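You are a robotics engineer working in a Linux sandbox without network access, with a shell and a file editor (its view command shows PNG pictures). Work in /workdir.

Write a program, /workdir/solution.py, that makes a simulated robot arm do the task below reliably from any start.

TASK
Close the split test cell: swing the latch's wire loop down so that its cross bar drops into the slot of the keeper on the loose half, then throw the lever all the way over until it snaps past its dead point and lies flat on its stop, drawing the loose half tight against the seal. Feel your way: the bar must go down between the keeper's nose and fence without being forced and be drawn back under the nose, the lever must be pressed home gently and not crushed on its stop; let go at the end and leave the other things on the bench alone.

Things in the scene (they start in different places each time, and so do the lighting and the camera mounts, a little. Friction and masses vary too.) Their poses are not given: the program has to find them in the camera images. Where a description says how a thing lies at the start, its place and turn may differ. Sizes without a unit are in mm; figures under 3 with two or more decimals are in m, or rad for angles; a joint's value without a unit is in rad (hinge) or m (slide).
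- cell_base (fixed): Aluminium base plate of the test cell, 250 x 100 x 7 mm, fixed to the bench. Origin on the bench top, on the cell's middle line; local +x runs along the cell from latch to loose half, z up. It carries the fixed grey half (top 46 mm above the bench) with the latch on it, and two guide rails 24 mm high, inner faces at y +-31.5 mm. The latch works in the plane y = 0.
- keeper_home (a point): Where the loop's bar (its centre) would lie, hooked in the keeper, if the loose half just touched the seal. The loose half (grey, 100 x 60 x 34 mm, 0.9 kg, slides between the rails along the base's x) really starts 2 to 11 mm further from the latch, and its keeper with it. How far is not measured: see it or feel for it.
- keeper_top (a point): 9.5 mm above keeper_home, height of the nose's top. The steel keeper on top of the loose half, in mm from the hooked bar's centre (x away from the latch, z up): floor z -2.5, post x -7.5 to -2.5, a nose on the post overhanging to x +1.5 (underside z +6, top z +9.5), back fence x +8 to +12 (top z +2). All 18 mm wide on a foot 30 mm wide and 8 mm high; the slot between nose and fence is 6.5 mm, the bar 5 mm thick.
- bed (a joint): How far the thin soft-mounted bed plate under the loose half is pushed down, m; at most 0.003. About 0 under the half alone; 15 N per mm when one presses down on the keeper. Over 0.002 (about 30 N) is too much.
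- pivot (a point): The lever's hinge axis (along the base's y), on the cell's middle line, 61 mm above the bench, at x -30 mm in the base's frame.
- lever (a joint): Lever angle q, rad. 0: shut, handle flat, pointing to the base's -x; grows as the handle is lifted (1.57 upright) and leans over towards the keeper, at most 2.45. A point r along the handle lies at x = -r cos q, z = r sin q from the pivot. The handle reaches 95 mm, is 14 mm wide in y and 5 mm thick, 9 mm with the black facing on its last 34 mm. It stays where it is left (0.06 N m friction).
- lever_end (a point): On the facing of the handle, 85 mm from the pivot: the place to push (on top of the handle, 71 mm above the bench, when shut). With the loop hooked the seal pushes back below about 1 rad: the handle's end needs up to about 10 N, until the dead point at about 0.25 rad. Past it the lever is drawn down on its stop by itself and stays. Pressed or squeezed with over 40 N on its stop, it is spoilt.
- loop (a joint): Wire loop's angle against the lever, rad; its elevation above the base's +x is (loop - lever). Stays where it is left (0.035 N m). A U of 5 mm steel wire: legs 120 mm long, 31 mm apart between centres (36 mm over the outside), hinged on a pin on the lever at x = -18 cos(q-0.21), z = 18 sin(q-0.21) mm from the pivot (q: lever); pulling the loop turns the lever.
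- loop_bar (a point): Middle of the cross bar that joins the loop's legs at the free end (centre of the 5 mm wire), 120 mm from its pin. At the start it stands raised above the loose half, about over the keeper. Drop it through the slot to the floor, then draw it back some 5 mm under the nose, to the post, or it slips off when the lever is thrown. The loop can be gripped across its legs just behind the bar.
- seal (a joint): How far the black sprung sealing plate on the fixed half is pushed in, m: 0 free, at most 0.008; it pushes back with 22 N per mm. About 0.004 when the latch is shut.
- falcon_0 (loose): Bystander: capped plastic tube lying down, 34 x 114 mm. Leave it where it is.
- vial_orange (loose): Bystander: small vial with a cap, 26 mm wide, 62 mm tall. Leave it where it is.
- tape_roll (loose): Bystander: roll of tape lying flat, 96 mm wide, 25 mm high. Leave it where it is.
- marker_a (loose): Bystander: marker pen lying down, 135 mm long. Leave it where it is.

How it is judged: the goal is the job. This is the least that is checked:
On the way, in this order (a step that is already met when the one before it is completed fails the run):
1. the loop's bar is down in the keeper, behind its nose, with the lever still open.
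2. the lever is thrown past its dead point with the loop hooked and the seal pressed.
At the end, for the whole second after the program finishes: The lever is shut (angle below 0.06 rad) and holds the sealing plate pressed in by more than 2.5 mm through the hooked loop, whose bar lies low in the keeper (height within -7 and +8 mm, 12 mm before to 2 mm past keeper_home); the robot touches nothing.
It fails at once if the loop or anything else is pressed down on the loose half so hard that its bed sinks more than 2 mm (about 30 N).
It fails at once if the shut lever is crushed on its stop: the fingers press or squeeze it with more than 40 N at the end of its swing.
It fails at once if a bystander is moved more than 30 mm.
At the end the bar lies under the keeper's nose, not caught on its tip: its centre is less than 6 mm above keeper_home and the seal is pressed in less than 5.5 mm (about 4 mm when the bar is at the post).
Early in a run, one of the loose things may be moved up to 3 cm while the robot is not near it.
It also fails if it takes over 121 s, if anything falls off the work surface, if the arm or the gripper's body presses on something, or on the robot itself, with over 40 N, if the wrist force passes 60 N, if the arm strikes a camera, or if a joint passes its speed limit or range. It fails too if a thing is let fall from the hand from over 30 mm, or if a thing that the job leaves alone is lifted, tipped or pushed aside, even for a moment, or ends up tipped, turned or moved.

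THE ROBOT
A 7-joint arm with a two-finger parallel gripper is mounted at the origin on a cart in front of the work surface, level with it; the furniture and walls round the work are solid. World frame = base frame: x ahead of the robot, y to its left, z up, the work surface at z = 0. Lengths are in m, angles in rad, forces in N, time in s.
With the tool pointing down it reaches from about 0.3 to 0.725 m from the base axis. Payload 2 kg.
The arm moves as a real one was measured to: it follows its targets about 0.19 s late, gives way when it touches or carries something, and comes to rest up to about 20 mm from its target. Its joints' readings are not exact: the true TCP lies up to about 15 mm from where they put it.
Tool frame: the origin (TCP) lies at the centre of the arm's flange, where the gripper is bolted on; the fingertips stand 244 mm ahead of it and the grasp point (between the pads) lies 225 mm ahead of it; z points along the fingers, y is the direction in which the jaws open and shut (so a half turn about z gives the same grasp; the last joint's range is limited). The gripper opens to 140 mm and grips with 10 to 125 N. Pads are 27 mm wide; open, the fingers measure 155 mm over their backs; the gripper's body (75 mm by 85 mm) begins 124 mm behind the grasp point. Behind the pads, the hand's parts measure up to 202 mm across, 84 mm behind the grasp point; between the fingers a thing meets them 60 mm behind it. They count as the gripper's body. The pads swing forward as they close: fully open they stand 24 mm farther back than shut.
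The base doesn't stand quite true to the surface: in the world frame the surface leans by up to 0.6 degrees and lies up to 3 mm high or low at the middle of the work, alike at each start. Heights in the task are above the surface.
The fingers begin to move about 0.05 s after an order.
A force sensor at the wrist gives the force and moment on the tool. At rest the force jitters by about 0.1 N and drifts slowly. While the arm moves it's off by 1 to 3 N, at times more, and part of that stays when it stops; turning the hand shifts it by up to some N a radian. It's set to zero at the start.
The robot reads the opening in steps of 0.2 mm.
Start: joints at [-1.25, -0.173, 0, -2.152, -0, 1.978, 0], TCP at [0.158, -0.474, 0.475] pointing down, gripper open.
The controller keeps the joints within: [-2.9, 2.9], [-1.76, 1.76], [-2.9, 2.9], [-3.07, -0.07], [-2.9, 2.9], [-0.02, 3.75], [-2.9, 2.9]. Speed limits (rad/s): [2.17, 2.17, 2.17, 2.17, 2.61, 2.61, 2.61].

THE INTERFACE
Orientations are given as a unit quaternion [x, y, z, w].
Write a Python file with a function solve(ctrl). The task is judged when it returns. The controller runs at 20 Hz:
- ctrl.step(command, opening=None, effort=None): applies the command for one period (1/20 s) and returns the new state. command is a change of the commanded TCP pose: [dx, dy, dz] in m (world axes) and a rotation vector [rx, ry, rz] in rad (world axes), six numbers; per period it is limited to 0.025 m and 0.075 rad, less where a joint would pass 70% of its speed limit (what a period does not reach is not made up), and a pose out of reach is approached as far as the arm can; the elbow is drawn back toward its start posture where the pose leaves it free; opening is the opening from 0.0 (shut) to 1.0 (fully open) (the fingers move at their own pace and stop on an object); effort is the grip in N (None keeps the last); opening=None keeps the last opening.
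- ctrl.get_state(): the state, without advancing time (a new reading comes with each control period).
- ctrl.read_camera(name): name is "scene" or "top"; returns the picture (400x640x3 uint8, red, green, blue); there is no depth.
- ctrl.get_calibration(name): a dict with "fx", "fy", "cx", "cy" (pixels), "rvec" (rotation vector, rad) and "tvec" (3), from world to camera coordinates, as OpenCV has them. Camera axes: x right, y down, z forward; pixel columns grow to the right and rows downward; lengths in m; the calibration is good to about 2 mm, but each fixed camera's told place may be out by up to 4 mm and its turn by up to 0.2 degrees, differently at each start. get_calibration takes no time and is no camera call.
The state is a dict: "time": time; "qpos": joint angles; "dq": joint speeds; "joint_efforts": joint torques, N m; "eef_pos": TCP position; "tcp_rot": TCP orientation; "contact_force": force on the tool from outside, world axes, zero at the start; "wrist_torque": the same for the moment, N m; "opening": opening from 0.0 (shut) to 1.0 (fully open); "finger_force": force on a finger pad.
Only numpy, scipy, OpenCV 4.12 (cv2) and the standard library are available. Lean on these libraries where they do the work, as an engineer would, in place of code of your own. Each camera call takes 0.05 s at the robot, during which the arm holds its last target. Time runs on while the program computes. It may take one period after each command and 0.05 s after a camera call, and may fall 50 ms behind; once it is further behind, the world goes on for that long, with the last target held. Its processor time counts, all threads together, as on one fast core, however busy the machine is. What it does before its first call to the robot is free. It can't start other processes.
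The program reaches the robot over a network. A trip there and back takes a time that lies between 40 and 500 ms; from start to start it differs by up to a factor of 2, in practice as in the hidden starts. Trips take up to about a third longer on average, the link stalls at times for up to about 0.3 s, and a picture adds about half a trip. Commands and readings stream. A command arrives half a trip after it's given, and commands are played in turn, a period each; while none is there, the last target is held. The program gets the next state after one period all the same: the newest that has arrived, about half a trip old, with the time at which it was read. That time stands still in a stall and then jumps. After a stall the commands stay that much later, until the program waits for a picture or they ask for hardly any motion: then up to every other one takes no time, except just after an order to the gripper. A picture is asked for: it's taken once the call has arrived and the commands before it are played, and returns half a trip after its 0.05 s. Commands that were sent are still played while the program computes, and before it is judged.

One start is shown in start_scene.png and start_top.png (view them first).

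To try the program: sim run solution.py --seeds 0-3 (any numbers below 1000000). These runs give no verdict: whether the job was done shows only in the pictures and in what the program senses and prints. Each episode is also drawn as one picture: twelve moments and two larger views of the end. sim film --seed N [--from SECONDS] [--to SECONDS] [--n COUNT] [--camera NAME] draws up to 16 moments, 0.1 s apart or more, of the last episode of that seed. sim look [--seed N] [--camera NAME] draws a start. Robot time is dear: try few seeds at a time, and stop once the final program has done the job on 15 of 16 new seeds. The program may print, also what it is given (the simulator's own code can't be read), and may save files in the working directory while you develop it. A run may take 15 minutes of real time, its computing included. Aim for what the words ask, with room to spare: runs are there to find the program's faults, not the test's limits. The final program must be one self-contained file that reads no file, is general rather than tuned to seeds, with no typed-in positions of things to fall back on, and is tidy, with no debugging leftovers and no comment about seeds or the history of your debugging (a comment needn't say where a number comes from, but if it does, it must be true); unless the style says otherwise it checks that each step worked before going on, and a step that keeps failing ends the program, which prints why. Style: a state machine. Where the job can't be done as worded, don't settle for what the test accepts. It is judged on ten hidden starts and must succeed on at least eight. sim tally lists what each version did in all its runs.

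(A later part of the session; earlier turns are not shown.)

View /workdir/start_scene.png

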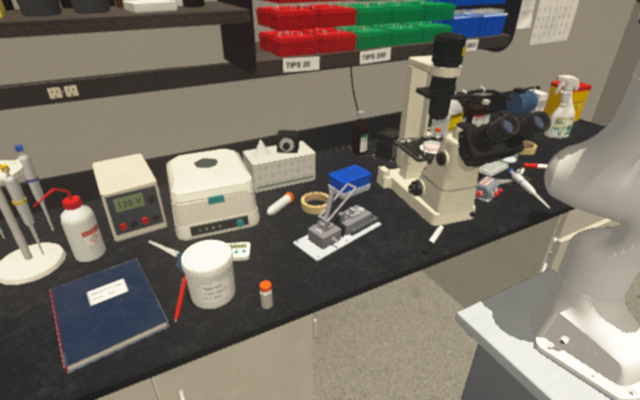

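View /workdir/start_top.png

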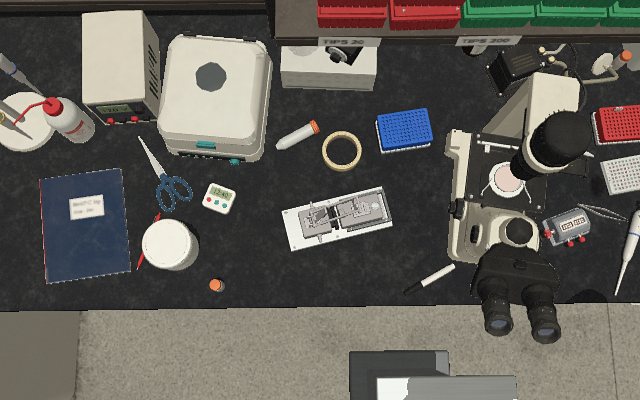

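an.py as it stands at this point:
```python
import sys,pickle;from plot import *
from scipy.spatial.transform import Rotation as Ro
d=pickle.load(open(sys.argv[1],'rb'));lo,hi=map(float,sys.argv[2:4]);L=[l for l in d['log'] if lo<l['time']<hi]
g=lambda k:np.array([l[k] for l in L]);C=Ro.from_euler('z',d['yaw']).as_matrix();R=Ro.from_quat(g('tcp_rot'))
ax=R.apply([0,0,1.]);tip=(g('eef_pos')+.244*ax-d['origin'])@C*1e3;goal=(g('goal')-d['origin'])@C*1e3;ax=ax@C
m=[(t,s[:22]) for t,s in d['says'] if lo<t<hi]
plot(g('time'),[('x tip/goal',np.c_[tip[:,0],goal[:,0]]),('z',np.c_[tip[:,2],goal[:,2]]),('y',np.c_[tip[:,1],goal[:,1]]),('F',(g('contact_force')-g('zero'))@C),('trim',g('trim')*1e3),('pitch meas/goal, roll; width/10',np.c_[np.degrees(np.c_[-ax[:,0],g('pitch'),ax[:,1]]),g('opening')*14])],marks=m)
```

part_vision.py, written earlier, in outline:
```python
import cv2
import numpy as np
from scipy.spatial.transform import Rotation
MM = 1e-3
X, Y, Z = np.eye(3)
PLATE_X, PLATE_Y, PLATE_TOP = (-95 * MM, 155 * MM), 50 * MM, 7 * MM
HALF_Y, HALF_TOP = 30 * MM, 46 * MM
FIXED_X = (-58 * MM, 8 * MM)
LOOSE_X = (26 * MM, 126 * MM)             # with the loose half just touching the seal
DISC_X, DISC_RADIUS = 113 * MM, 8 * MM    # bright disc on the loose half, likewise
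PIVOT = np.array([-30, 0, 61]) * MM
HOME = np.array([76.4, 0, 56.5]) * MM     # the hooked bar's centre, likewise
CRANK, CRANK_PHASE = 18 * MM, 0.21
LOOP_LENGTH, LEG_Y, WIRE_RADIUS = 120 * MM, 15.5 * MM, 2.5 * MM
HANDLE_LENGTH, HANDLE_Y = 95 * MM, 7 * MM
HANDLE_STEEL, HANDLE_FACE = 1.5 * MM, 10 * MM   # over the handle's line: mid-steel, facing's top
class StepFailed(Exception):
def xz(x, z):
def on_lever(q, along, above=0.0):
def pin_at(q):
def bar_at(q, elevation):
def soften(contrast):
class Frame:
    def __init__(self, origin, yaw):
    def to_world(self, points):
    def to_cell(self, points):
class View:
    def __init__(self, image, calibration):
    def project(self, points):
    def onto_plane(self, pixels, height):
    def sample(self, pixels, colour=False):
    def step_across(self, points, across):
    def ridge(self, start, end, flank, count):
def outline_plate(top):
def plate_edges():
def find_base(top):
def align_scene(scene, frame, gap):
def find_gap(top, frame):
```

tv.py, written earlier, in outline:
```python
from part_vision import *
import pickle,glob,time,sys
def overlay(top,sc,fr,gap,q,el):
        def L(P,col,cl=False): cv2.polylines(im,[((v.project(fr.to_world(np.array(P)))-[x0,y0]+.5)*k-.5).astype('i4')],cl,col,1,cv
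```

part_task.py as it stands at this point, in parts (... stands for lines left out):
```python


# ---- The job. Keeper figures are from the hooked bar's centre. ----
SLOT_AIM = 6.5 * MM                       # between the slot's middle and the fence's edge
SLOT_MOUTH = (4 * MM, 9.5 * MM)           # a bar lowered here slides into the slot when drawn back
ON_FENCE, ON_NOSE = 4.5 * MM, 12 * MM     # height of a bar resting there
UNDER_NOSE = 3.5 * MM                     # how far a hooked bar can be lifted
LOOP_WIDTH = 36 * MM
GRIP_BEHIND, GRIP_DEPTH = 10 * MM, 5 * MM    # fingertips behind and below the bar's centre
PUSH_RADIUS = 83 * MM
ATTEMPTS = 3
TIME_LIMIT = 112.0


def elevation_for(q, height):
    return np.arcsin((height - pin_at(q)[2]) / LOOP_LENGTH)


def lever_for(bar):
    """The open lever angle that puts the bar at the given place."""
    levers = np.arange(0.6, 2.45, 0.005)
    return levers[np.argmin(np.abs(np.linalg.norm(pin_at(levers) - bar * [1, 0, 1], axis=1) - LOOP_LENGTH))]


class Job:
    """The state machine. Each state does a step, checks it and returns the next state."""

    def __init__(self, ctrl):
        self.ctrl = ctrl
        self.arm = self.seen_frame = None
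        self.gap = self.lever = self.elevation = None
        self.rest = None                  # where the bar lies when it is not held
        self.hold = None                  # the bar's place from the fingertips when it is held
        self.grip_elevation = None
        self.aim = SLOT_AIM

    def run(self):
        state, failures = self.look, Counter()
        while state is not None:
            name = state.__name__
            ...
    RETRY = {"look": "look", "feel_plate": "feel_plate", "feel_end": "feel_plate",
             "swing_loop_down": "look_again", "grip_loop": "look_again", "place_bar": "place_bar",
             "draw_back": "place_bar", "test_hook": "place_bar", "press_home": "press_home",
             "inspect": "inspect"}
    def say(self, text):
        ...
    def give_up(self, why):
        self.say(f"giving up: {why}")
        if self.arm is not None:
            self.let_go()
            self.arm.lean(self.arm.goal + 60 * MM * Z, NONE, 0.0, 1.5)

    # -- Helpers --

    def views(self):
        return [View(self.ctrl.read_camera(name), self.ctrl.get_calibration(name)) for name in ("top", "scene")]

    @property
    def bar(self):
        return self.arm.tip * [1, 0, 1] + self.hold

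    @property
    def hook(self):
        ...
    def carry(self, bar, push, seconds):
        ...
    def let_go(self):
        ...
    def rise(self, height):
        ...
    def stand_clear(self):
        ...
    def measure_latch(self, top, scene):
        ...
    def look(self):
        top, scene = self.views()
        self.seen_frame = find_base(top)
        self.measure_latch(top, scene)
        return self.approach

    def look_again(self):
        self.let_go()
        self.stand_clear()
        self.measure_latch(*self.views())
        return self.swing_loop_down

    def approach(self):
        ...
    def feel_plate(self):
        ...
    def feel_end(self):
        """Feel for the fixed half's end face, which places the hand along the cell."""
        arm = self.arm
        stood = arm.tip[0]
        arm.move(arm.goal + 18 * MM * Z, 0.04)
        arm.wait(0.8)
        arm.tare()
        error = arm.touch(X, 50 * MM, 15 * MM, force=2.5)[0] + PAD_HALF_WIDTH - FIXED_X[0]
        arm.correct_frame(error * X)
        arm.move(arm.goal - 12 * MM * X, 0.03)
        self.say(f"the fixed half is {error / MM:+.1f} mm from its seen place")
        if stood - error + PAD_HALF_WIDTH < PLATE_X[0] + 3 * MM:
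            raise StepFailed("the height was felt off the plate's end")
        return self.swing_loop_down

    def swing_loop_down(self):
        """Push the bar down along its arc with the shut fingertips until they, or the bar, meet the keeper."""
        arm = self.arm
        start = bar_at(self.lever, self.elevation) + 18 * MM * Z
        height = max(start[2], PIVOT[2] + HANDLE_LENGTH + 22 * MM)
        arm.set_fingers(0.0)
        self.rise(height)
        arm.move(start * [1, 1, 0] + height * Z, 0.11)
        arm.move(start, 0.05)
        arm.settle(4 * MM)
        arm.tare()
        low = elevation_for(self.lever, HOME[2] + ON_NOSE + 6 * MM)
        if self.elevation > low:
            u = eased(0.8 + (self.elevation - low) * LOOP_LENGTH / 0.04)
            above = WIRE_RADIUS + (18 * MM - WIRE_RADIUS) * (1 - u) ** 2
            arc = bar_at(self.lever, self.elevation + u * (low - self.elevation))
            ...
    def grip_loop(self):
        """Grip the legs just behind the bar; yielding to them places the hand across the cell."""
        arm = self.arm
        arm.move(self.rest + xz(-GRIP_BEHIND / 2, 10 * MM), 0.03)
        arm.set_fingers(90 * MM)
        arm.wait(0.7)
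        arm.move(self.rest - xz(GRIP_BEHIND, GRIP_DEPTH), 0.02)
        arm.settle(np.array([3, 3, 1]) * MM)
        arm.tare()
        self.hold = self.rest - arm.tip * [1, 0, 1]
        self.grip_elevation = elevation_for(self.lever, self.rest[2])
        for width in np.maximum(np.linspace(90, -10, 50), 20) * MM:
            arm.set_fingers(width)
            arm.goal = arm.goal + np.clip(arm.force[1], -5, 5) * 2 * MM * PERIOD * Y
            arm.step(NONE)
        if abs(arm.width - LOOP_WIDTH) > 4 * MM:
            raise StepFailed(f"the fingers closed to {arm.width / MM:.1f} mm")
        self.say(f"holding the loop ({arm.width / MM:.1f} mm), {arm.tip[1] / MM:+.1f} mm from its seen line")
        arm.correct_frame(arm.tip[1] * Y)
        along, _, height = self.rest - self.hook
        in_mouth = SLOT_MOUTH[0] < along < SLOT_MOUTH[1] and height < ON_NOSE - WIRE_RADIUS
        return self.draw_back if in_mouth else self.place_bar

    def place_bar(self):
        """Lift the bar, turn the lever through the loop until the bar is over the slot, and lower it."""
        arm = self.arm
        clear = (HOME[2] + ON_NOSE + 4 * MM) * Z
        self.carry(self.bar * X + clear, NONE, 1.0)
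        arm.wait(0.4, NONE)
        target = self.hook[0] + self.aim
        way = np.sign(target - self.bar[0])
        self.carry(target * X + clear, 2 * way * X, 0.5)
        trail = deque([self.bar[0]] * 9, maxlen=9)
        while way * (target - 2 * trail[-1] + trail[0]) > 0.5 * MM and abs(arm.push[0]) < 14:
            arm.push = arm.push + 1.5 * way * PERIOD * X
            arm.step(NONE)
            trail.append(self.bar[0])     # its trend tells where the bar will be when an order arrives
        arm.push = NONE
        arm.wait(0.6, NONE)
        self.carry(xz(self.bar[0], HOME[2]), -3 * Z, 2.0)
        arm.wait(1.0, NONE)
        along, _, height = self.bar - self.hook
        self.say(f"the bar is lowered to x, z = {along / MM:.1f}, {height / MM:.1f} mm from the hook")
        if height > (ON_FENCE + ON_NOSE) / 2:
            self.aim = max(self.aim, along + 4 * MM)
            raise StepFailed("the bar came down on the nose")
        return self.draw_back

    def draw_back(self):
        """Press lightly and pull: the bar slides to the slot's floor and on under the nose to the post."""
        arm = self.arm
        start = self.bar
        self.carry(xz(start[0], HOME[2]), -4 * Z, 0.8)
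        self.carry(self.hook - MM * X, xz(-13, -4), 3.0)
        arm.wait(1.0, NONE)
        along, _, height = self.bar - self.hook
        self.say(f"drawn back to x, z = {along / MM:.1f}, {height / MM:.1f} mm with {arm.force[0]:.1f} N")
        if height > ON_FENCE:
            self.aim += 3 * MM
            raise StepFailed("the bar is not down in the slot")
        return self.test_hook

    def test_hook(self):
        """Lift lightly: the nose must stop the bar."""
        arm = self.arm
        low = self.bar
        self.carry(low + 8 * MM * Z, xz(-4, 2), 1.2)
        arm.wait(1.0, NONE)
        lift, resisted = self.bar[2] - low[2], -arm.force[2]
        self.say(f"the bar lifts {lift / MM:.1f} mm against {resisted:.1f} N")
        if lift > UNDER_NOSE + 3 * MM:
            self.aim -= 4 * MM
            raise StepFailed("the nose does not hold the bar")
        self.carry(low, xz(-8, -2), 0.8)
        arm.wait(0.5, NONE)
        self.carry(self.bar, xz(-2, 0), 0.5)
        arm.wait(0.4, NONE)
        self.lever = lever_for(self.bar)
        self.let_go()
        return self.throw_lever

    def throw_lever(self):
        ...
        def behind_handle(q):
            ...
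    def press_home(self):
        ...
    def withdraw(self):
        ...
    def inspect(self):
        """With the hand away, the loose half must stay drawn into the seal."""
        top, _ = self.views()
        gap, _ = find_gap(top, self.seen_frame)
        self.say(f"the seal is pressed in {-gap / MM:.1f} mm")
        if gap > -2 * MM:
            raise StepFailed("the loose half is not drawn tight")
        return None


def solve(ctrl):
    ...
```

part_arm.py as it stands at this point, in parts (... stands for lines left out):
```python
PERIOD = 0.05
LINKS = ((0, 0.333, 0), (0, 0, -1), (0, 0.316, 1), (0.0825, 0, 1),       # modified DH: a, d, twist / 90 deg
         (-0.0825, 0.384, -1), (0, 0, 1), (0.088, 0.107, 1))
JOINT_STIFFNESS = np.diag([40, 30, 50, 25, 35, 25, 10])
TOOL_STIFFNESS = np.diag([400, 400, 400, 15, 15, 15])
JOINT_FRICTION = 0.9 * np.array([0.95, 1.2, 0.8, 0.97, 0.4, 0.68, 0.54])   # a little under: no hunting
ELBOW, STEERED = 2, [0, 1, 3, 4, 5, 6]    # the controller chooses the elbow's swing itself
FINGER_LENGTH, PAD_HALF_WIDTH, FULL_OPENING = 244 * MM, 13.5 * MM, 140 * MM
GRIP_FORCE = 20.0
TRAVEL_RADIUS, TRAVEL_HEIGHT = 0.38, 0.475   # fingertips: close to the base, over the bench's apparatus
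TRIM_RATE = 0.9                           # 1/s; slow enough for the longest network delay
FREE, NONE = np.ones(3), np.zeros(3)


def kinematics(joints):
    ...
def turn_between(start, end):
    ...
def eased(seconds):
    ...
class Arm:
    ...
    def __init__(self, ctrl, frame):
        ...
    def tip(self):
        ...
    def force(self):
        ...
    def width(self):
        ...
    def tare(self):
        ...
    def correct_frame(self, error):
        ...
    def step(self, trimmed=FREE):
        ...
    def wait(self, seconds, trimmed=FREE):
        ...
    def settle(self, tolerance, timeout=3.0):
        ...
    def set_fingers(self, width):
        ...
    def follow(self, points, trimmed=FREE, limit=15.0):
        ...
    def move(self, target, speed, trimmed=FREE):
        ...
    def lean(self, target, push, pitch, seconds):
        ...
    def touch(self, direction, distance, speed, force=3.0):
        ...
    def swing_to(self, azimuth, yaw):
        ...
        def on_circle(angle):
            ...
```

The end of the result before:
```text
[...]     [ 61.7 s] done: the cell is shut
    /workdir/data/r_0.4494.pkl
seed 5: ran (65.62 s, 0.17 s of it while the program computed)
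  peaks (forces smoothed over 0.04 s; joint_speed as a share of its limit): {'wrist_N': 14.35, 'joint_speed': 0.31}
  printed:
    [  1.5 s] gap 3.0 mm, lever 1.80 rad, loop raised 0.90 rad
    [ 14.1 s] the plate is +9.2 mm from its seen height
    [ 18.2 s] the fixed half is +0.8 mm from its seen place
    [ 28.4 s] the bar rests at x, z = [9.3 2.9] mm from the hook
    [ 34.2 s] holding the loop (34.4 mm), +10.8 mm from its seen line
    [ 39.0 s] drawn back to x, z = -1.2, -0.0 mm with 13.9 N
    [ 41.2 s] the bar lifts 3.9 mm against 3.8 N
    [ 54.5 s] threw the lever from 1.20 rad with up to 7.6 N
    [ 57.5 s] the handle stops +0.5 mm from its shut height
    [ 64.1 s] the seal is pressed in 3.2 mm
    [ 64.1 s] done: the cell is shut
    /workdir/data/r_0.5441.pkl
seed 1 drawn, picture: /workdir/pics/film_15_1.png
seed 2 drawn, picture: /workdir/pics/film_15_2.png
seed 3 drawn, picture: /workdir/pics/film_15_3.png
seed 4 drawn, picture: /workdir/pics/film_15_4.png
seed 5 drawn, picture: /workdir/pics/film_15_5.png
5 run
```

```bash
cd /workdir; python3 an.py data/r_0.5618.pkl 24 50; cp z.png z2.png;  python3 an.py data/r_0.4897.pkl 24 50; cp z.png z3.png; python3 an.py data/r_0.4494.pkl 21 42
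cat > endv.py <<'E'
import pickle,glob,sys
from part_vision import *
from tv import overlay
out=[]
for f in sorted(glob.glob('data/r_*')):
    d=pickle.load(open(f,'rb'));P=d['pics'];t0=View(*P[0][1:]);fr=find_base(t0);s0=View(*P[1][1:]);align_scene(s0,fr,find_gap(t0,fr)[0])
    top=View(*P[-2][1:]);sc=View(*P[-1][1:]);sc.centre=s0.centre
    gap,c=find_gap(top,fr)
    print(f,'%.1f %.1f'%(gap*1e3,c),np.round(find_latch(top,sc,fr,np.arange(-.1,2.4,.02),np.arange(-.2,1.25,.015)),2))
    o=[]
    for v in (top,sc):
        c=v.project(fr.to_world(np.array([.015,0,.05])));x0,y0=int(c[0]-68),int(c[1]-32)
        o.append(cv2.resize(v.image[y0:y0+64,x0:x0+136,::-1].astype('u1'),None,fx=5,fy=5,interpolation=cv2.INTER_CUBIC))
    out.append(np.hstack(o))
cv2.imwrite('z4.png',np.vstack(out[:6]))
E
python3 endv.py
```

View /workdir/z2.png

View /workdir/z3.png

View /workdir/z.png

View /workdir/z4.png

```text
data/r_0.4494.pkl -4.9 5.2 [0.12 0.01 4.91]
data/r_0.4897.pkl -4.5 6.6 [0.12 0.01 5.25]
data/r_0.5072.pkl -4.0 7.5 [ 0.2  -0.05  4.79]
data/r_0.5441.pkl -3.2 5.7 [ 0.12 -0.06  5.1 ]
data/r_0.5552.pkl -3.0 6.6 [ 0.1 -0.   4.6]
data/r_0.5618.pkl -4.4 2.8 [ 0.18 -0.02  4.76]
```

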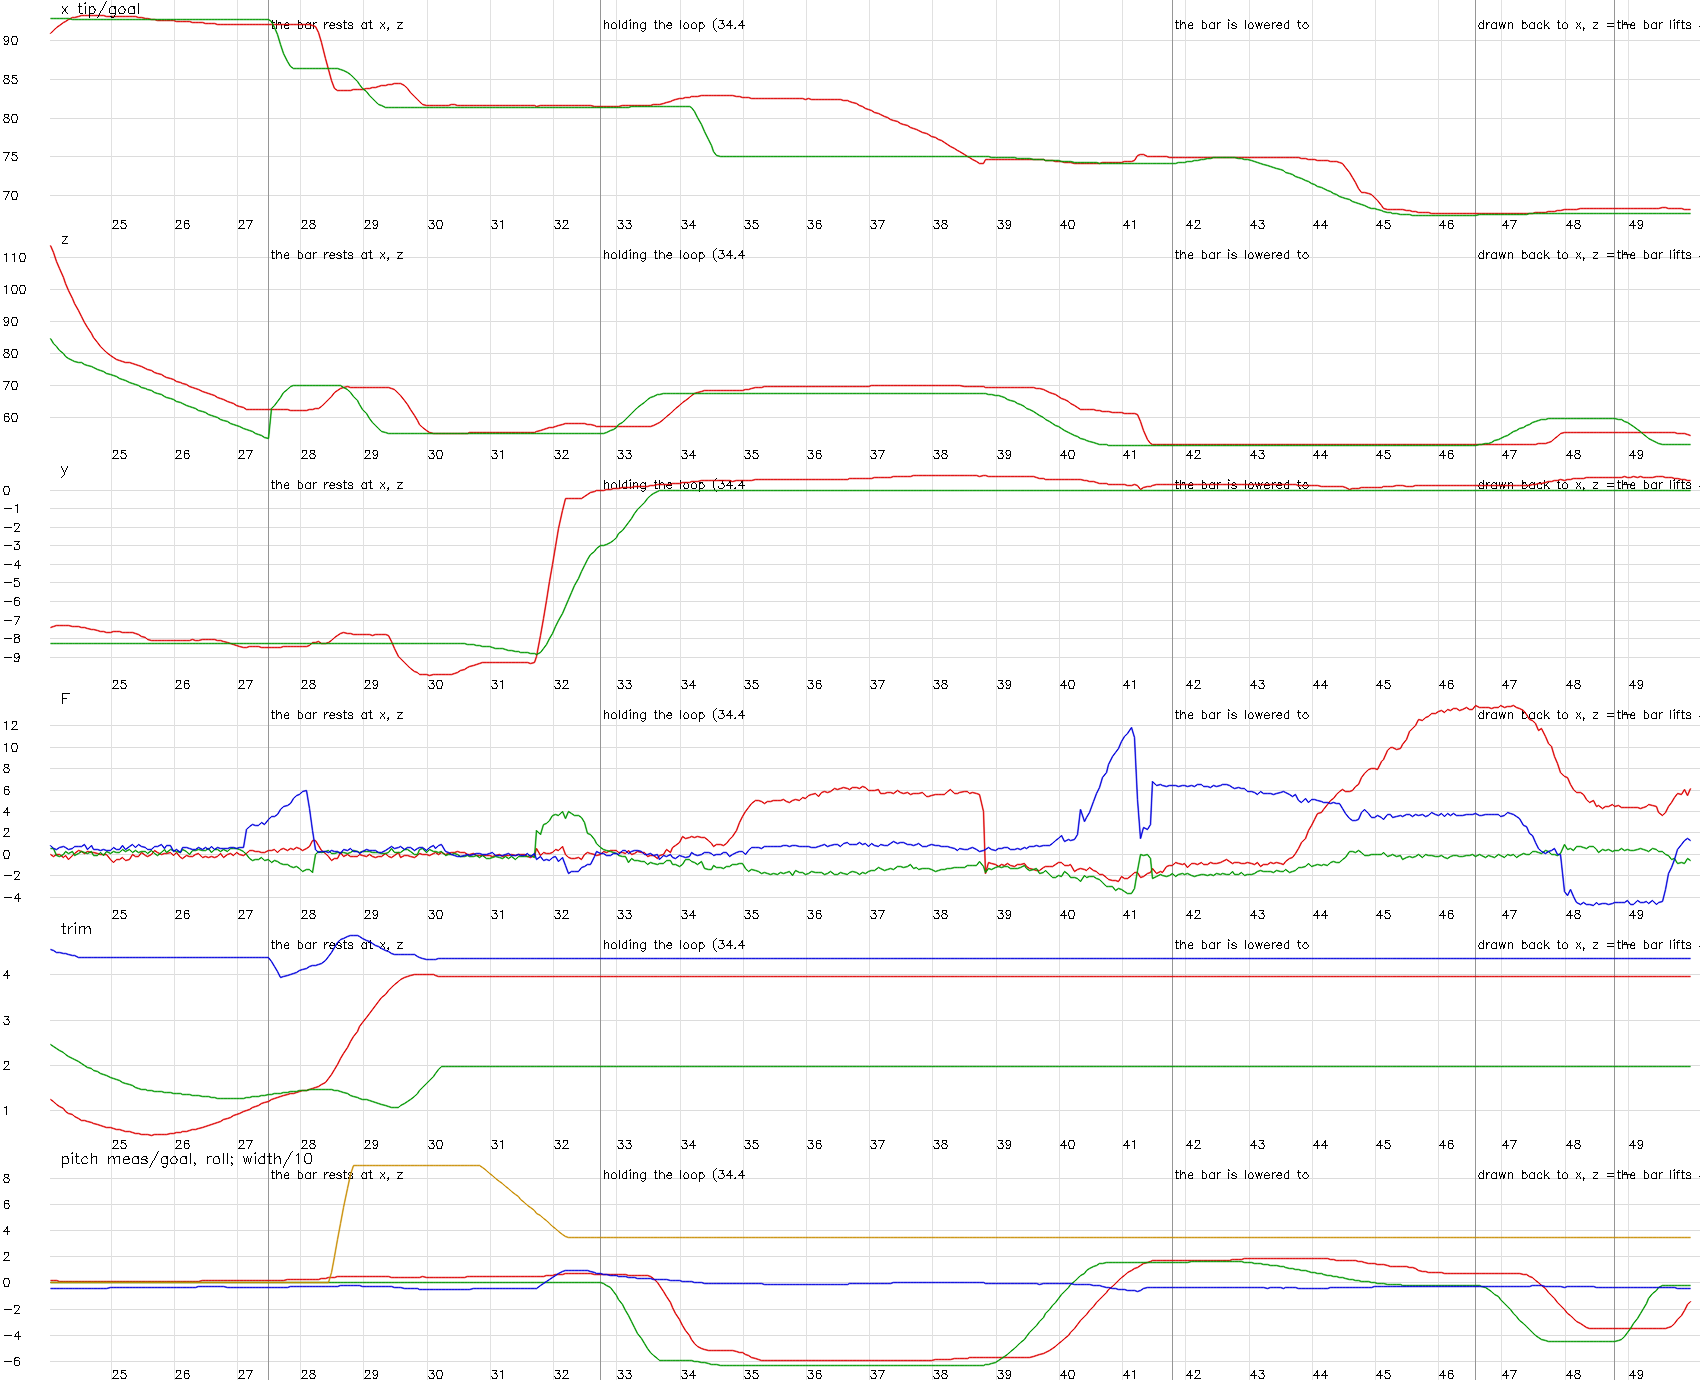

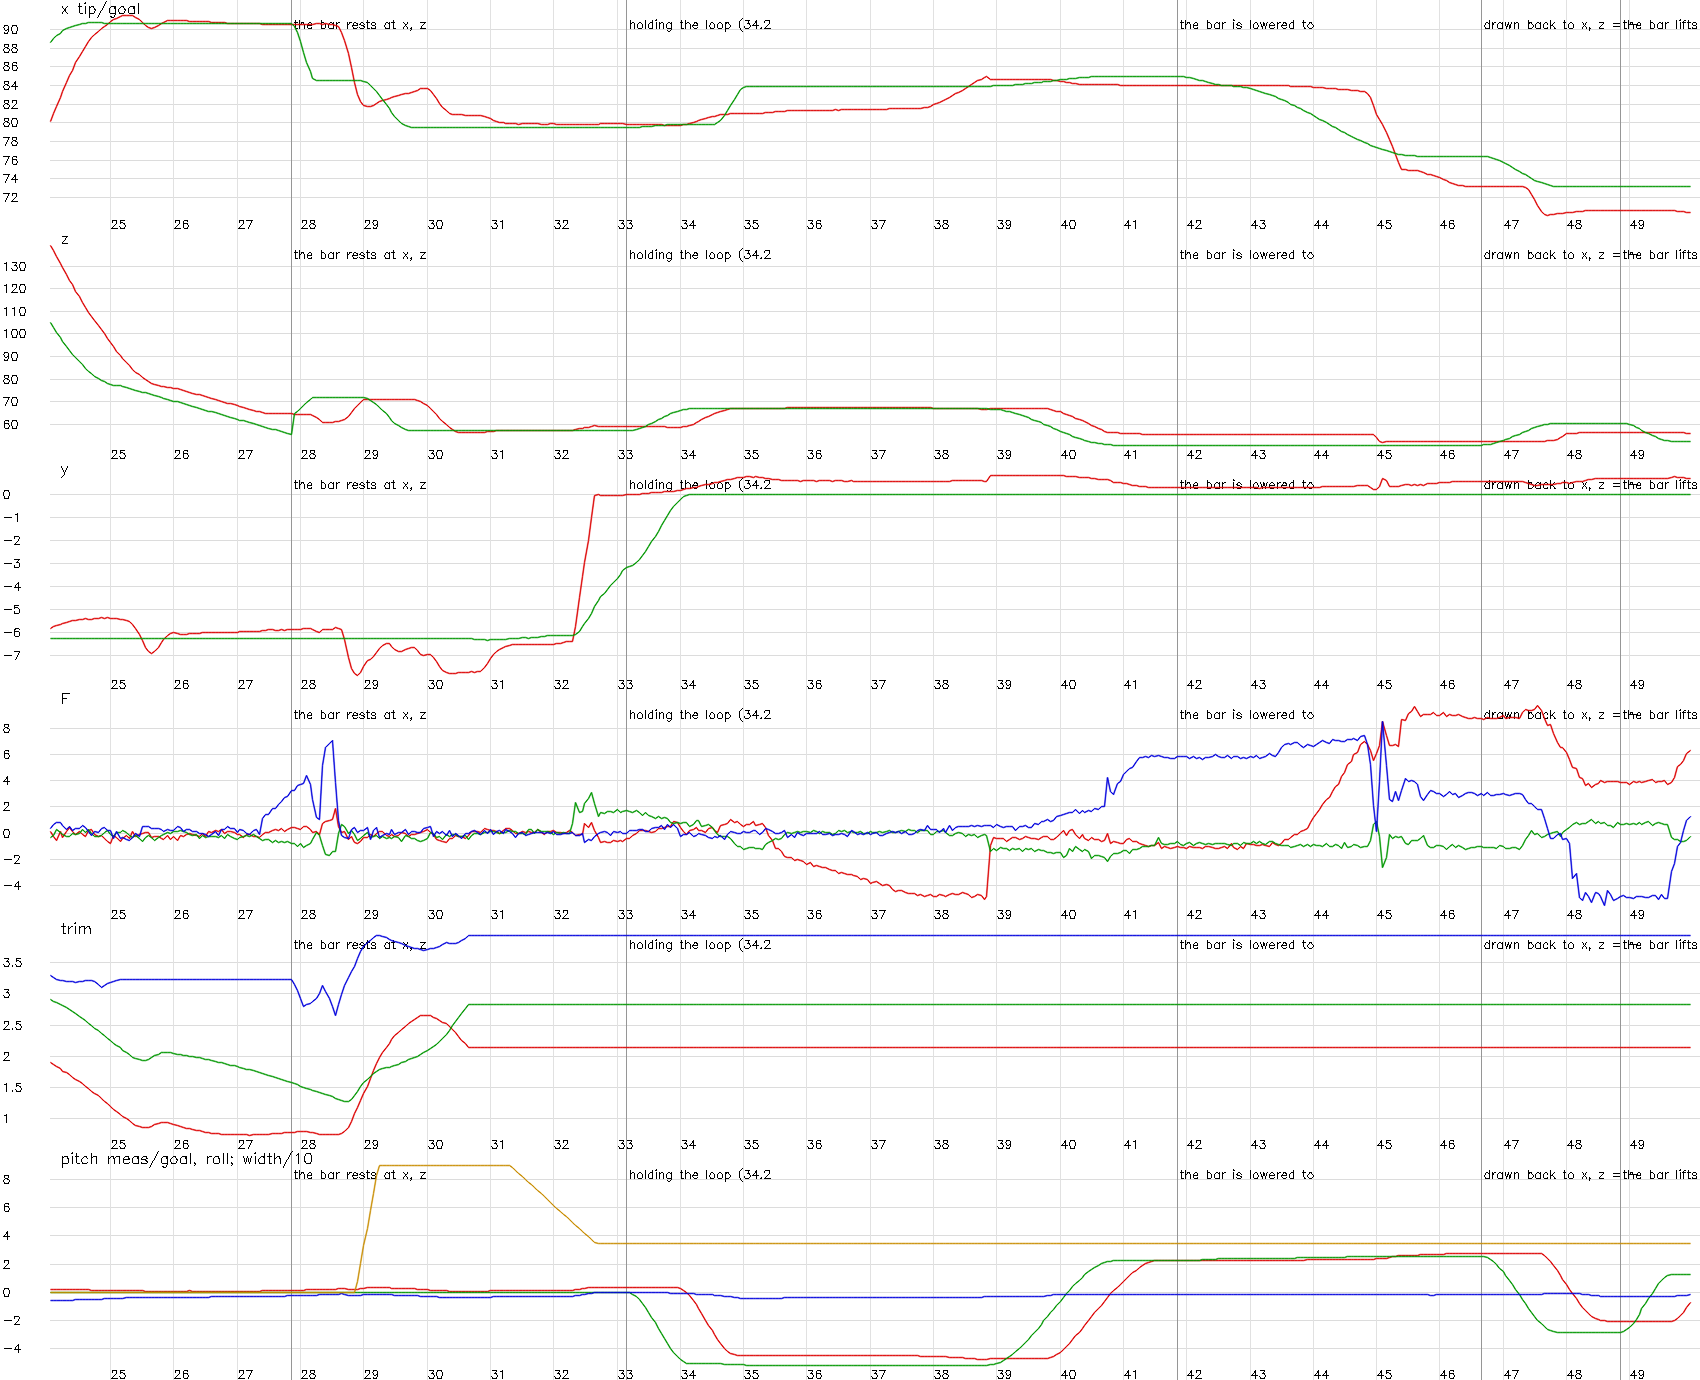

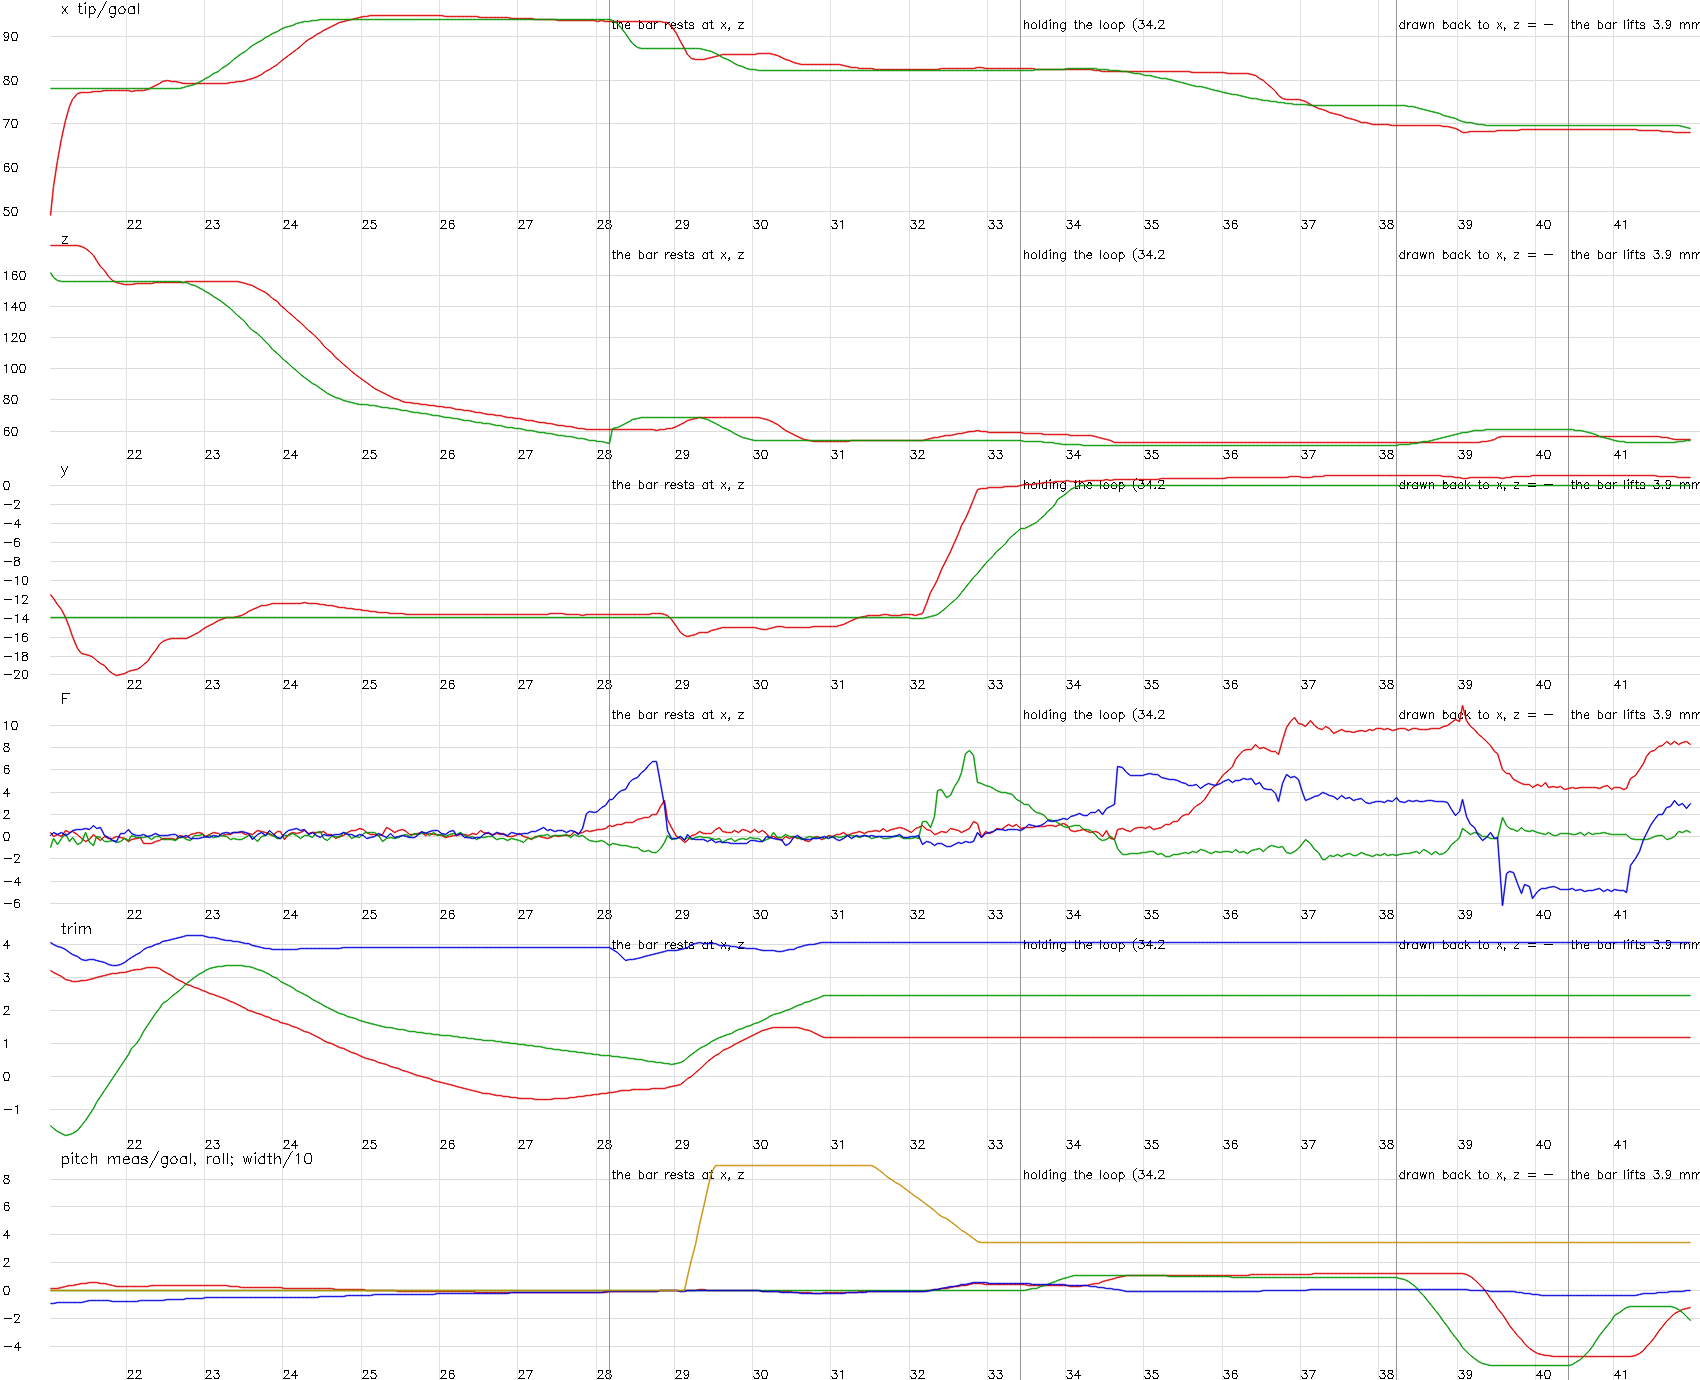

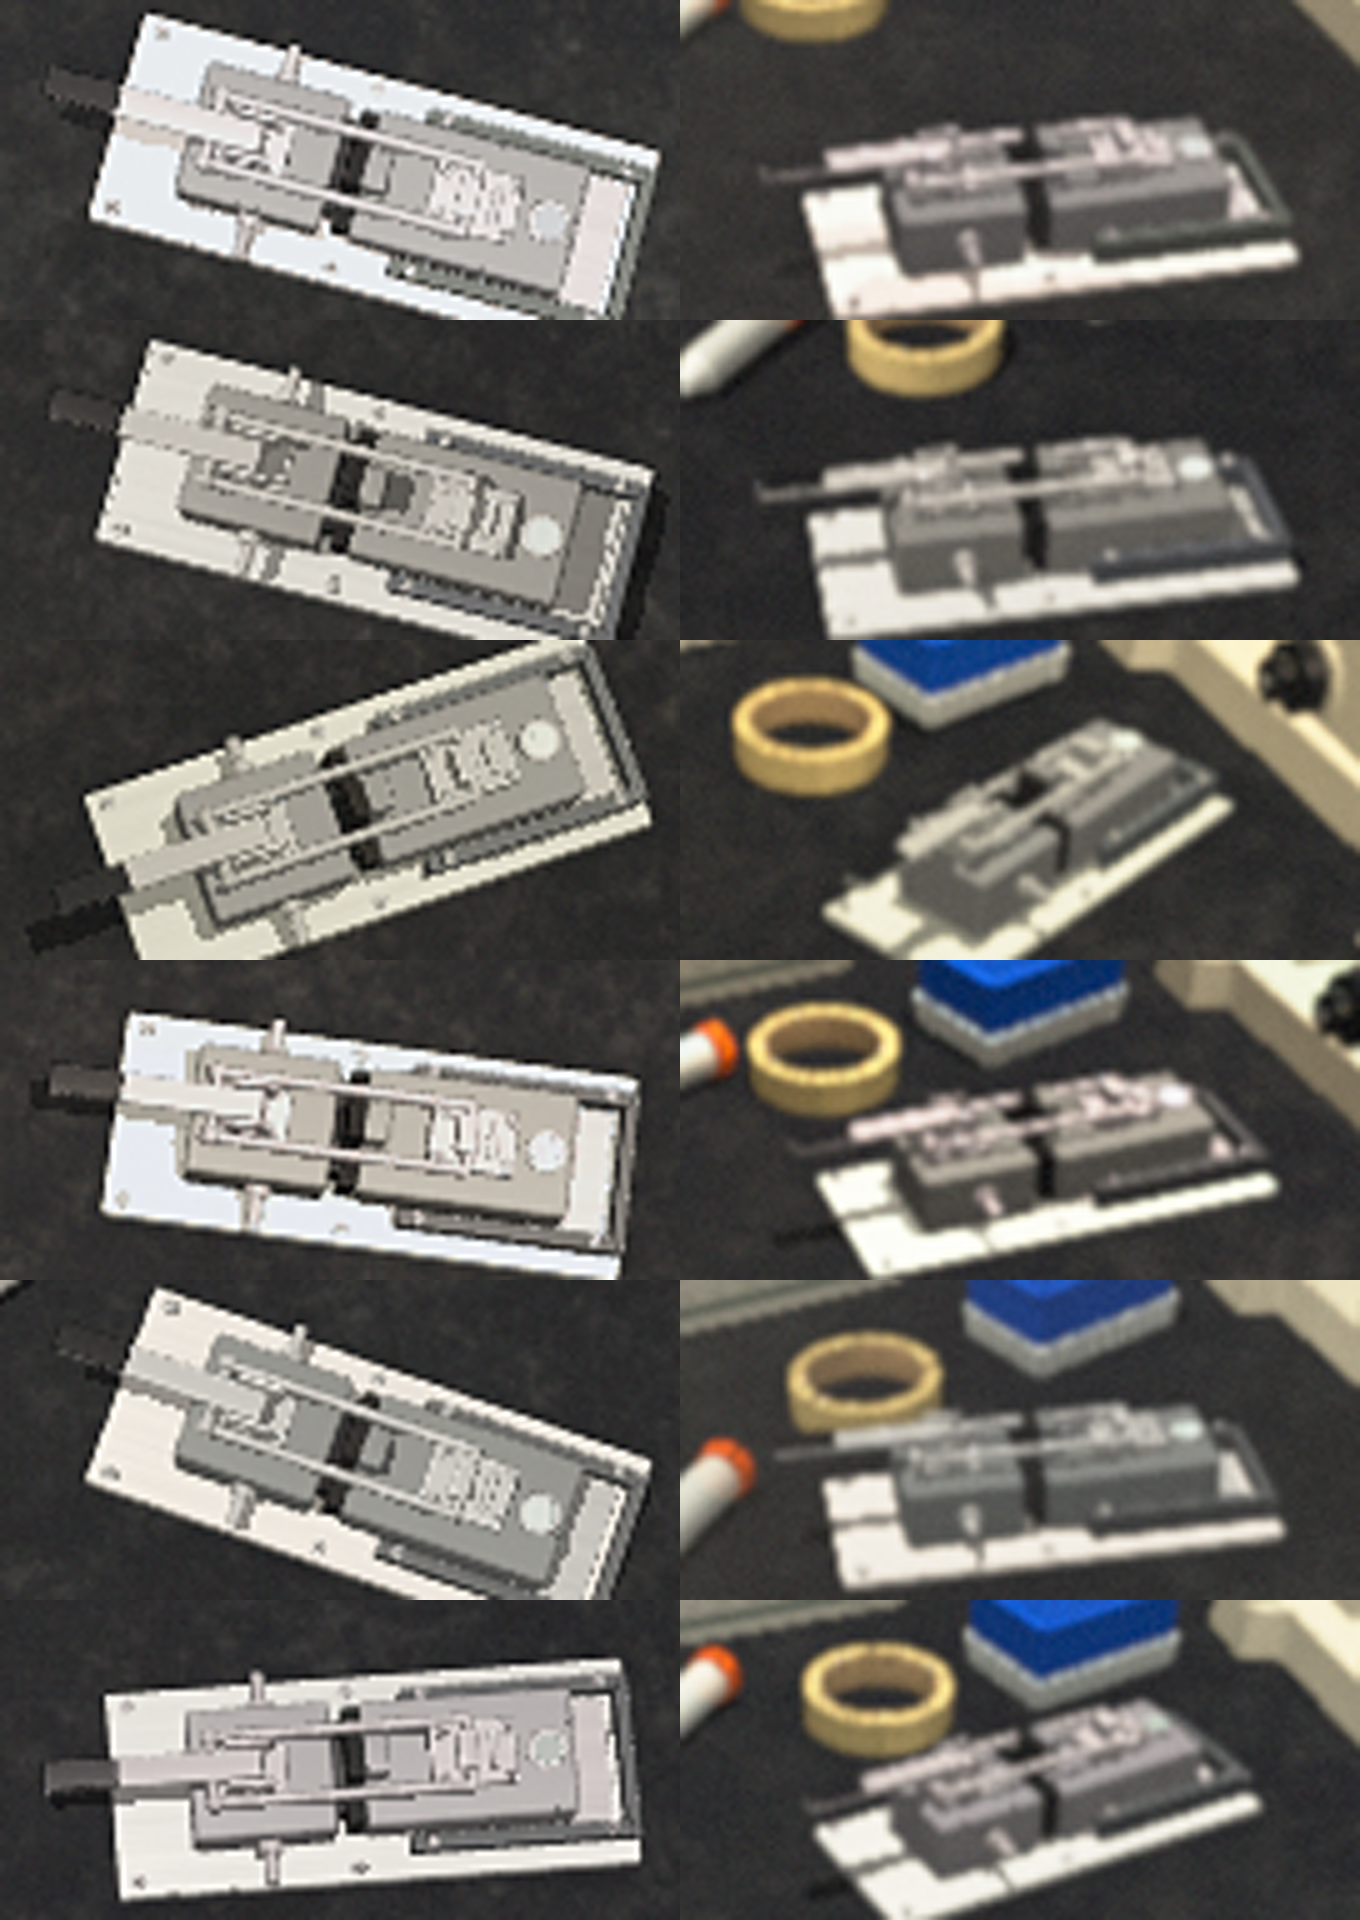

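```bash
cd /workdir; python3 - <<'E'
s=open('part_task.py').read()
def rep(a,b):
    global s
    assert s.count(a)==1,a
    s=s.replace(a,b)
rep('''SLOT_AIM = 6.5 * MM                       # between the slot's middle and the fence's edge
SLOT_MOUTH = (4 * MM, 9.5 * MM)           # a bar lowered here slides into the slot when drawn back
ON_FENCE, ON_NOSE = 4.5 * MM, 12 * MM     # height of a bar resting there
''','''SLOT_AIM, AIM_TOLERANCE = 8 * MM, 2 * MM  # lowered at 4 to 12 mm, the bar slides into the slot when drawn back
NOSE_TIP, BEHIND_FENCE = 1.5 * MM, 14.5 * MM
ON_FENCE, ON_NOSE = 4.5 * MM, 12 * MM     # height of a bar resting there
PAST_NOSE = 8.8 * MM                      # a bar that gets lower than this is not on the nose
''')
rep("        self.aim = SLOT_AIM\n","")
rep("TIME_LIMIT = 112.0","TIME_LIMIT = 108.0                        # s; no new step is begun after this")
a=s.index("    RETRY = {");b=s.index("    def say")
s=s[:a]+s[b:]
rep('''returns the next state."""

''','''returns the next state."""

    RETRY = {"look": "look",              # where to go on from when a state's check fails
             "feel_plate": "feel_plate", "feel_end": "feel_plate", "feel_side": "feel_side",
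             "swing_loop_down": "look_again", "grip_loop": "look_again", "look_again": "look_again",
             "place_bar": "place_bar", "lower_bar": "place_bar", "draw_back": "place_bar",
             "test_hook": "place_bar", "throw_lever": "throw_lever", "press_home": "throw_lever",
             "inspect": "inspect"}

''')
rep('''    def views(self):
        return [View(self.ctrl.read_camera(name), self.ctrl.get_calibration(name)) for name in ("top", "scene")]
''','''    def view(self, name):
        return View(self.ctrl.read_camera(name), self.ctrl.get_calibration(name))
''')
rep("top, scene = self.views()\n",'top, scene = self.view("top"), self.view("scene")\n')
rep("self.measure_latch(*self.views())",'self.measure_latch(self.view("top"), self.view("scene"))')
rep('''        top, _ = self.views()
        gap, _ = find_gap(top, self.seen_frame)''','''        gap, _ = find_gap(self.view("top"), self.seen_frame)''')
rep('''        if gap > -2 * MM:
            raise StepFailed("the loose half is not drawn tight")''','''        if not -6.5 * MM < gap < -2 * MM:
            raise StepFailed("the loose half is not where a shut latch holds it")''')
rep('''            raise StepFailed("the height was felt off the plate's end")
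        return self.swing_loop_down
''','''            raise StepFailed("the height was felt off the plate's end")
        return self.feel_side

    def feel_side(self):
        """Feel for the top of the fixed half's side, which places the hand across the cell."""
        arm = self.arm
        behind = xz(FIXED_X[0] - PAD_HALF_WIDTH - 12 * MM, HALF_TOP - 7 * MM)
        beside = (HALF_Y + PAD_THICKNESS + 22 * MM) * Y
        arm.move(behind + arm.goal * Y, 0.05)
        arm.move(behind + beside, 0.06)
        arm.move(arm.goal + 22 * MM * X, 0.04)
        arm.settle(2.5 * MM)
        arm.tare()
        error = arm.touch(-Y, 50 * MM, 15 * MM, force=2.5)[1] - PAD_THICKNESS - HALF_Y
        arm.correct_frame(error * Y)
        arm.move(arm.goal + np.array([-12, 8, 0]) * MM, 0.04)
        self.say(f"the fixed half's side is {error / MM:+.1f} mm from its seen place")
        return self.swing_loop_down
''')
rep('''self.say(f"the fixed half is {''','''self.say(f"the fixed half's end is {''')
rep("yielding to them places the hand across the cell.","yielding to them centres the hand on the latch.")
rep("mm from its seen line","mm off centre")
rep('''        along, _, height = self.rest - self.hook
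        in_mouth = SLOT_MOUTH[0] < along < SLOT_MOUTH[1] and height < ON_NOSE - WIRE_RADIUS
        return self.draw_back if in_mouth else self.place_bar
''','''        along, _, height = self.rest - self.hook
        placed = abs(along - SLOT_AIM) < AIM_TOLERANCE and height < PAST_NOSE
        return self.draw_back if placed else self.place_bar
''')
rep("until the bar is over the slot, and lower it.","until the bar is over the slot.")
rep("Lift the bar, turn the lever","Lift the bar and turn the lever")
rep("self.hook[0] + self.aim","self.hook[0] + SLOT_AIM")
a=s.index("        self.carry(xz(self.bar[0], HOME[2]), -3 * Z, 2.0)");b=s.index("    def draw_back")
s=s[:a]+'''        if abs(self.bar[0] - target) > 1.5 * AIM_TOLERANCE:
            raise StepFailed(f"the bar is {(self.bar[0] - target) / MM:+.1f} mm from its aim")
        return self.lower_bar

    def lower_bar(self):
        """Lower the bar past the nose's tip; if the nose is in the way, the arm gives."""
        self.carry(xz(self.bar[0], HOME[2] + ON_FENCE + MM), NONE, 1.2)
        self.arm.wait(1.0, NONE)
        along, _, height = self.bar - self.hook
        self.say(f"the bar is lowered to x, z = {along / MM:.1f}, {height / MM:.1f} mm from the hook")
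        if height > PAST_NOSE:
            self.gap += along - NOSE_TIP
            raise StepFailed("the bar came down on the nose")
        return self.draw_back

'''+s[b:]
rep("            self.aim += 3 * MM\n","")
rep("            self.aim -= 4 * MM\n","            self.gap = low[0] - BEHIND_FENCE - HOME[0]\n")
open('part_task.py','w').write(s)
s=open('part_arm.py').read()
rep("FINGER_LENGTH, PAD_HALF_WIDTH, FULL_OPENING = 244 * MM, 13.5 * MM, 140 * MM","FINGER_LENGTH, FULL_OPENING = 244 * MM, 140 * MM\nPAD_HALF_WIDTH, PAD_THICKNESS = 13.5 * MM, 7.5 * MM")
open('part_arm.py','w').write(s)
E
cat > tg.py <<'E'
import pickle,glob
from part_vision import *
def fg(top,frame,k):
    gaps = np.arange(-8, 15, 0.1) * MM
    angles = np.linspace(0, 2 * np.pi, 48, endpoint=False)
    outward = np.c_[np.cos(angles), np.sin(angles), 0 * angles]
    rim = xz(DISC_X + gaps, HALF_TOP + MM)[:, None] + DISC_RADIUS * outward
    a,b=(top.sample(top.project(frame.to_world(rim+s*1.5*MM*outward)),True) for s in(-1,1))
    c=a-b;g=c.mean(-1,keepdims=True);c=np.concatenate([g,k*(c-g)],-1)
    sc=np.linalg.norm(soften(c).mean(1),axis=-1);i=sc.argmax()
    return round(gaps[i]*1e3,1),round(sc[i],1),round(sc[np.abs(gaps-gaps[i])>.003].max(),1)
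for f in sorted(glob.glob('data/r_*')):
    P=pickle.load(open(f,'rb'))['pics'];t0=View(*P[0][1:]);fr=find_base(t0);t1=View(*[p for p in P if p[0]=='top'][-1][1:])
    print(f,[tuple(map(float,fg(t,fr,k))) for t in(t0,t1) for k in(0,2)])
E
python3 tg.py
```

```text
data/r_0.4494.pkl [(7.6, 5.0, 2.299999952316284), (7.6, 6.300000190734863, 3.0), (-4.9, 5.199999809265137, 2.299999952316284), (-4.2, 6.5, 3.0999999046325684)]
data/r_0.4897.pkl [(9.7, 7.199999809265137, 5.599999904632568), (9.4, 8.100000381469727, 5.800000190734863), (-4.5, 6.599999904632568, 6.199999809265137), (-2.8, 7.699999809265137, 6.5)]
data/r_0.5072.pkl [(5.0, 7.599999904632568, 3.5999999046325684), (5.1, 8.199999809265137, 3.700000047683716), (-4.0, 7.5, 4.800000190734863), (-3.7, 8.0, 4.5)]
data/r_0.5441.pkl [(3.0, 5.900000095367432, 3.5999999046325684), (3.0, 7.800000190734863, 5.0), (-3.2, 5.699999809265137, 3.4000000953674316), (-3.7, 7.699999809265137, 5.099999904632568)]
data/r_0.5552.pkl [(10.0, 6.5, 5.099999904632568), (10.3, 7.400000095367432, 5.199999809265137), (-3.0, 6.599999904632568, 5.900000095367432), (-3.0, 7.400000095367432, 6.0)]
data/r_0.5618.pkl [(1.8, 3.4000000953674316, 1.899999976158142), (2.8, 4.5, 2.700000047683716), (-4.4, 2.799999952316284, 1.100000023841858), (-3.4, 4.800000190734863, 2.0)]
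```

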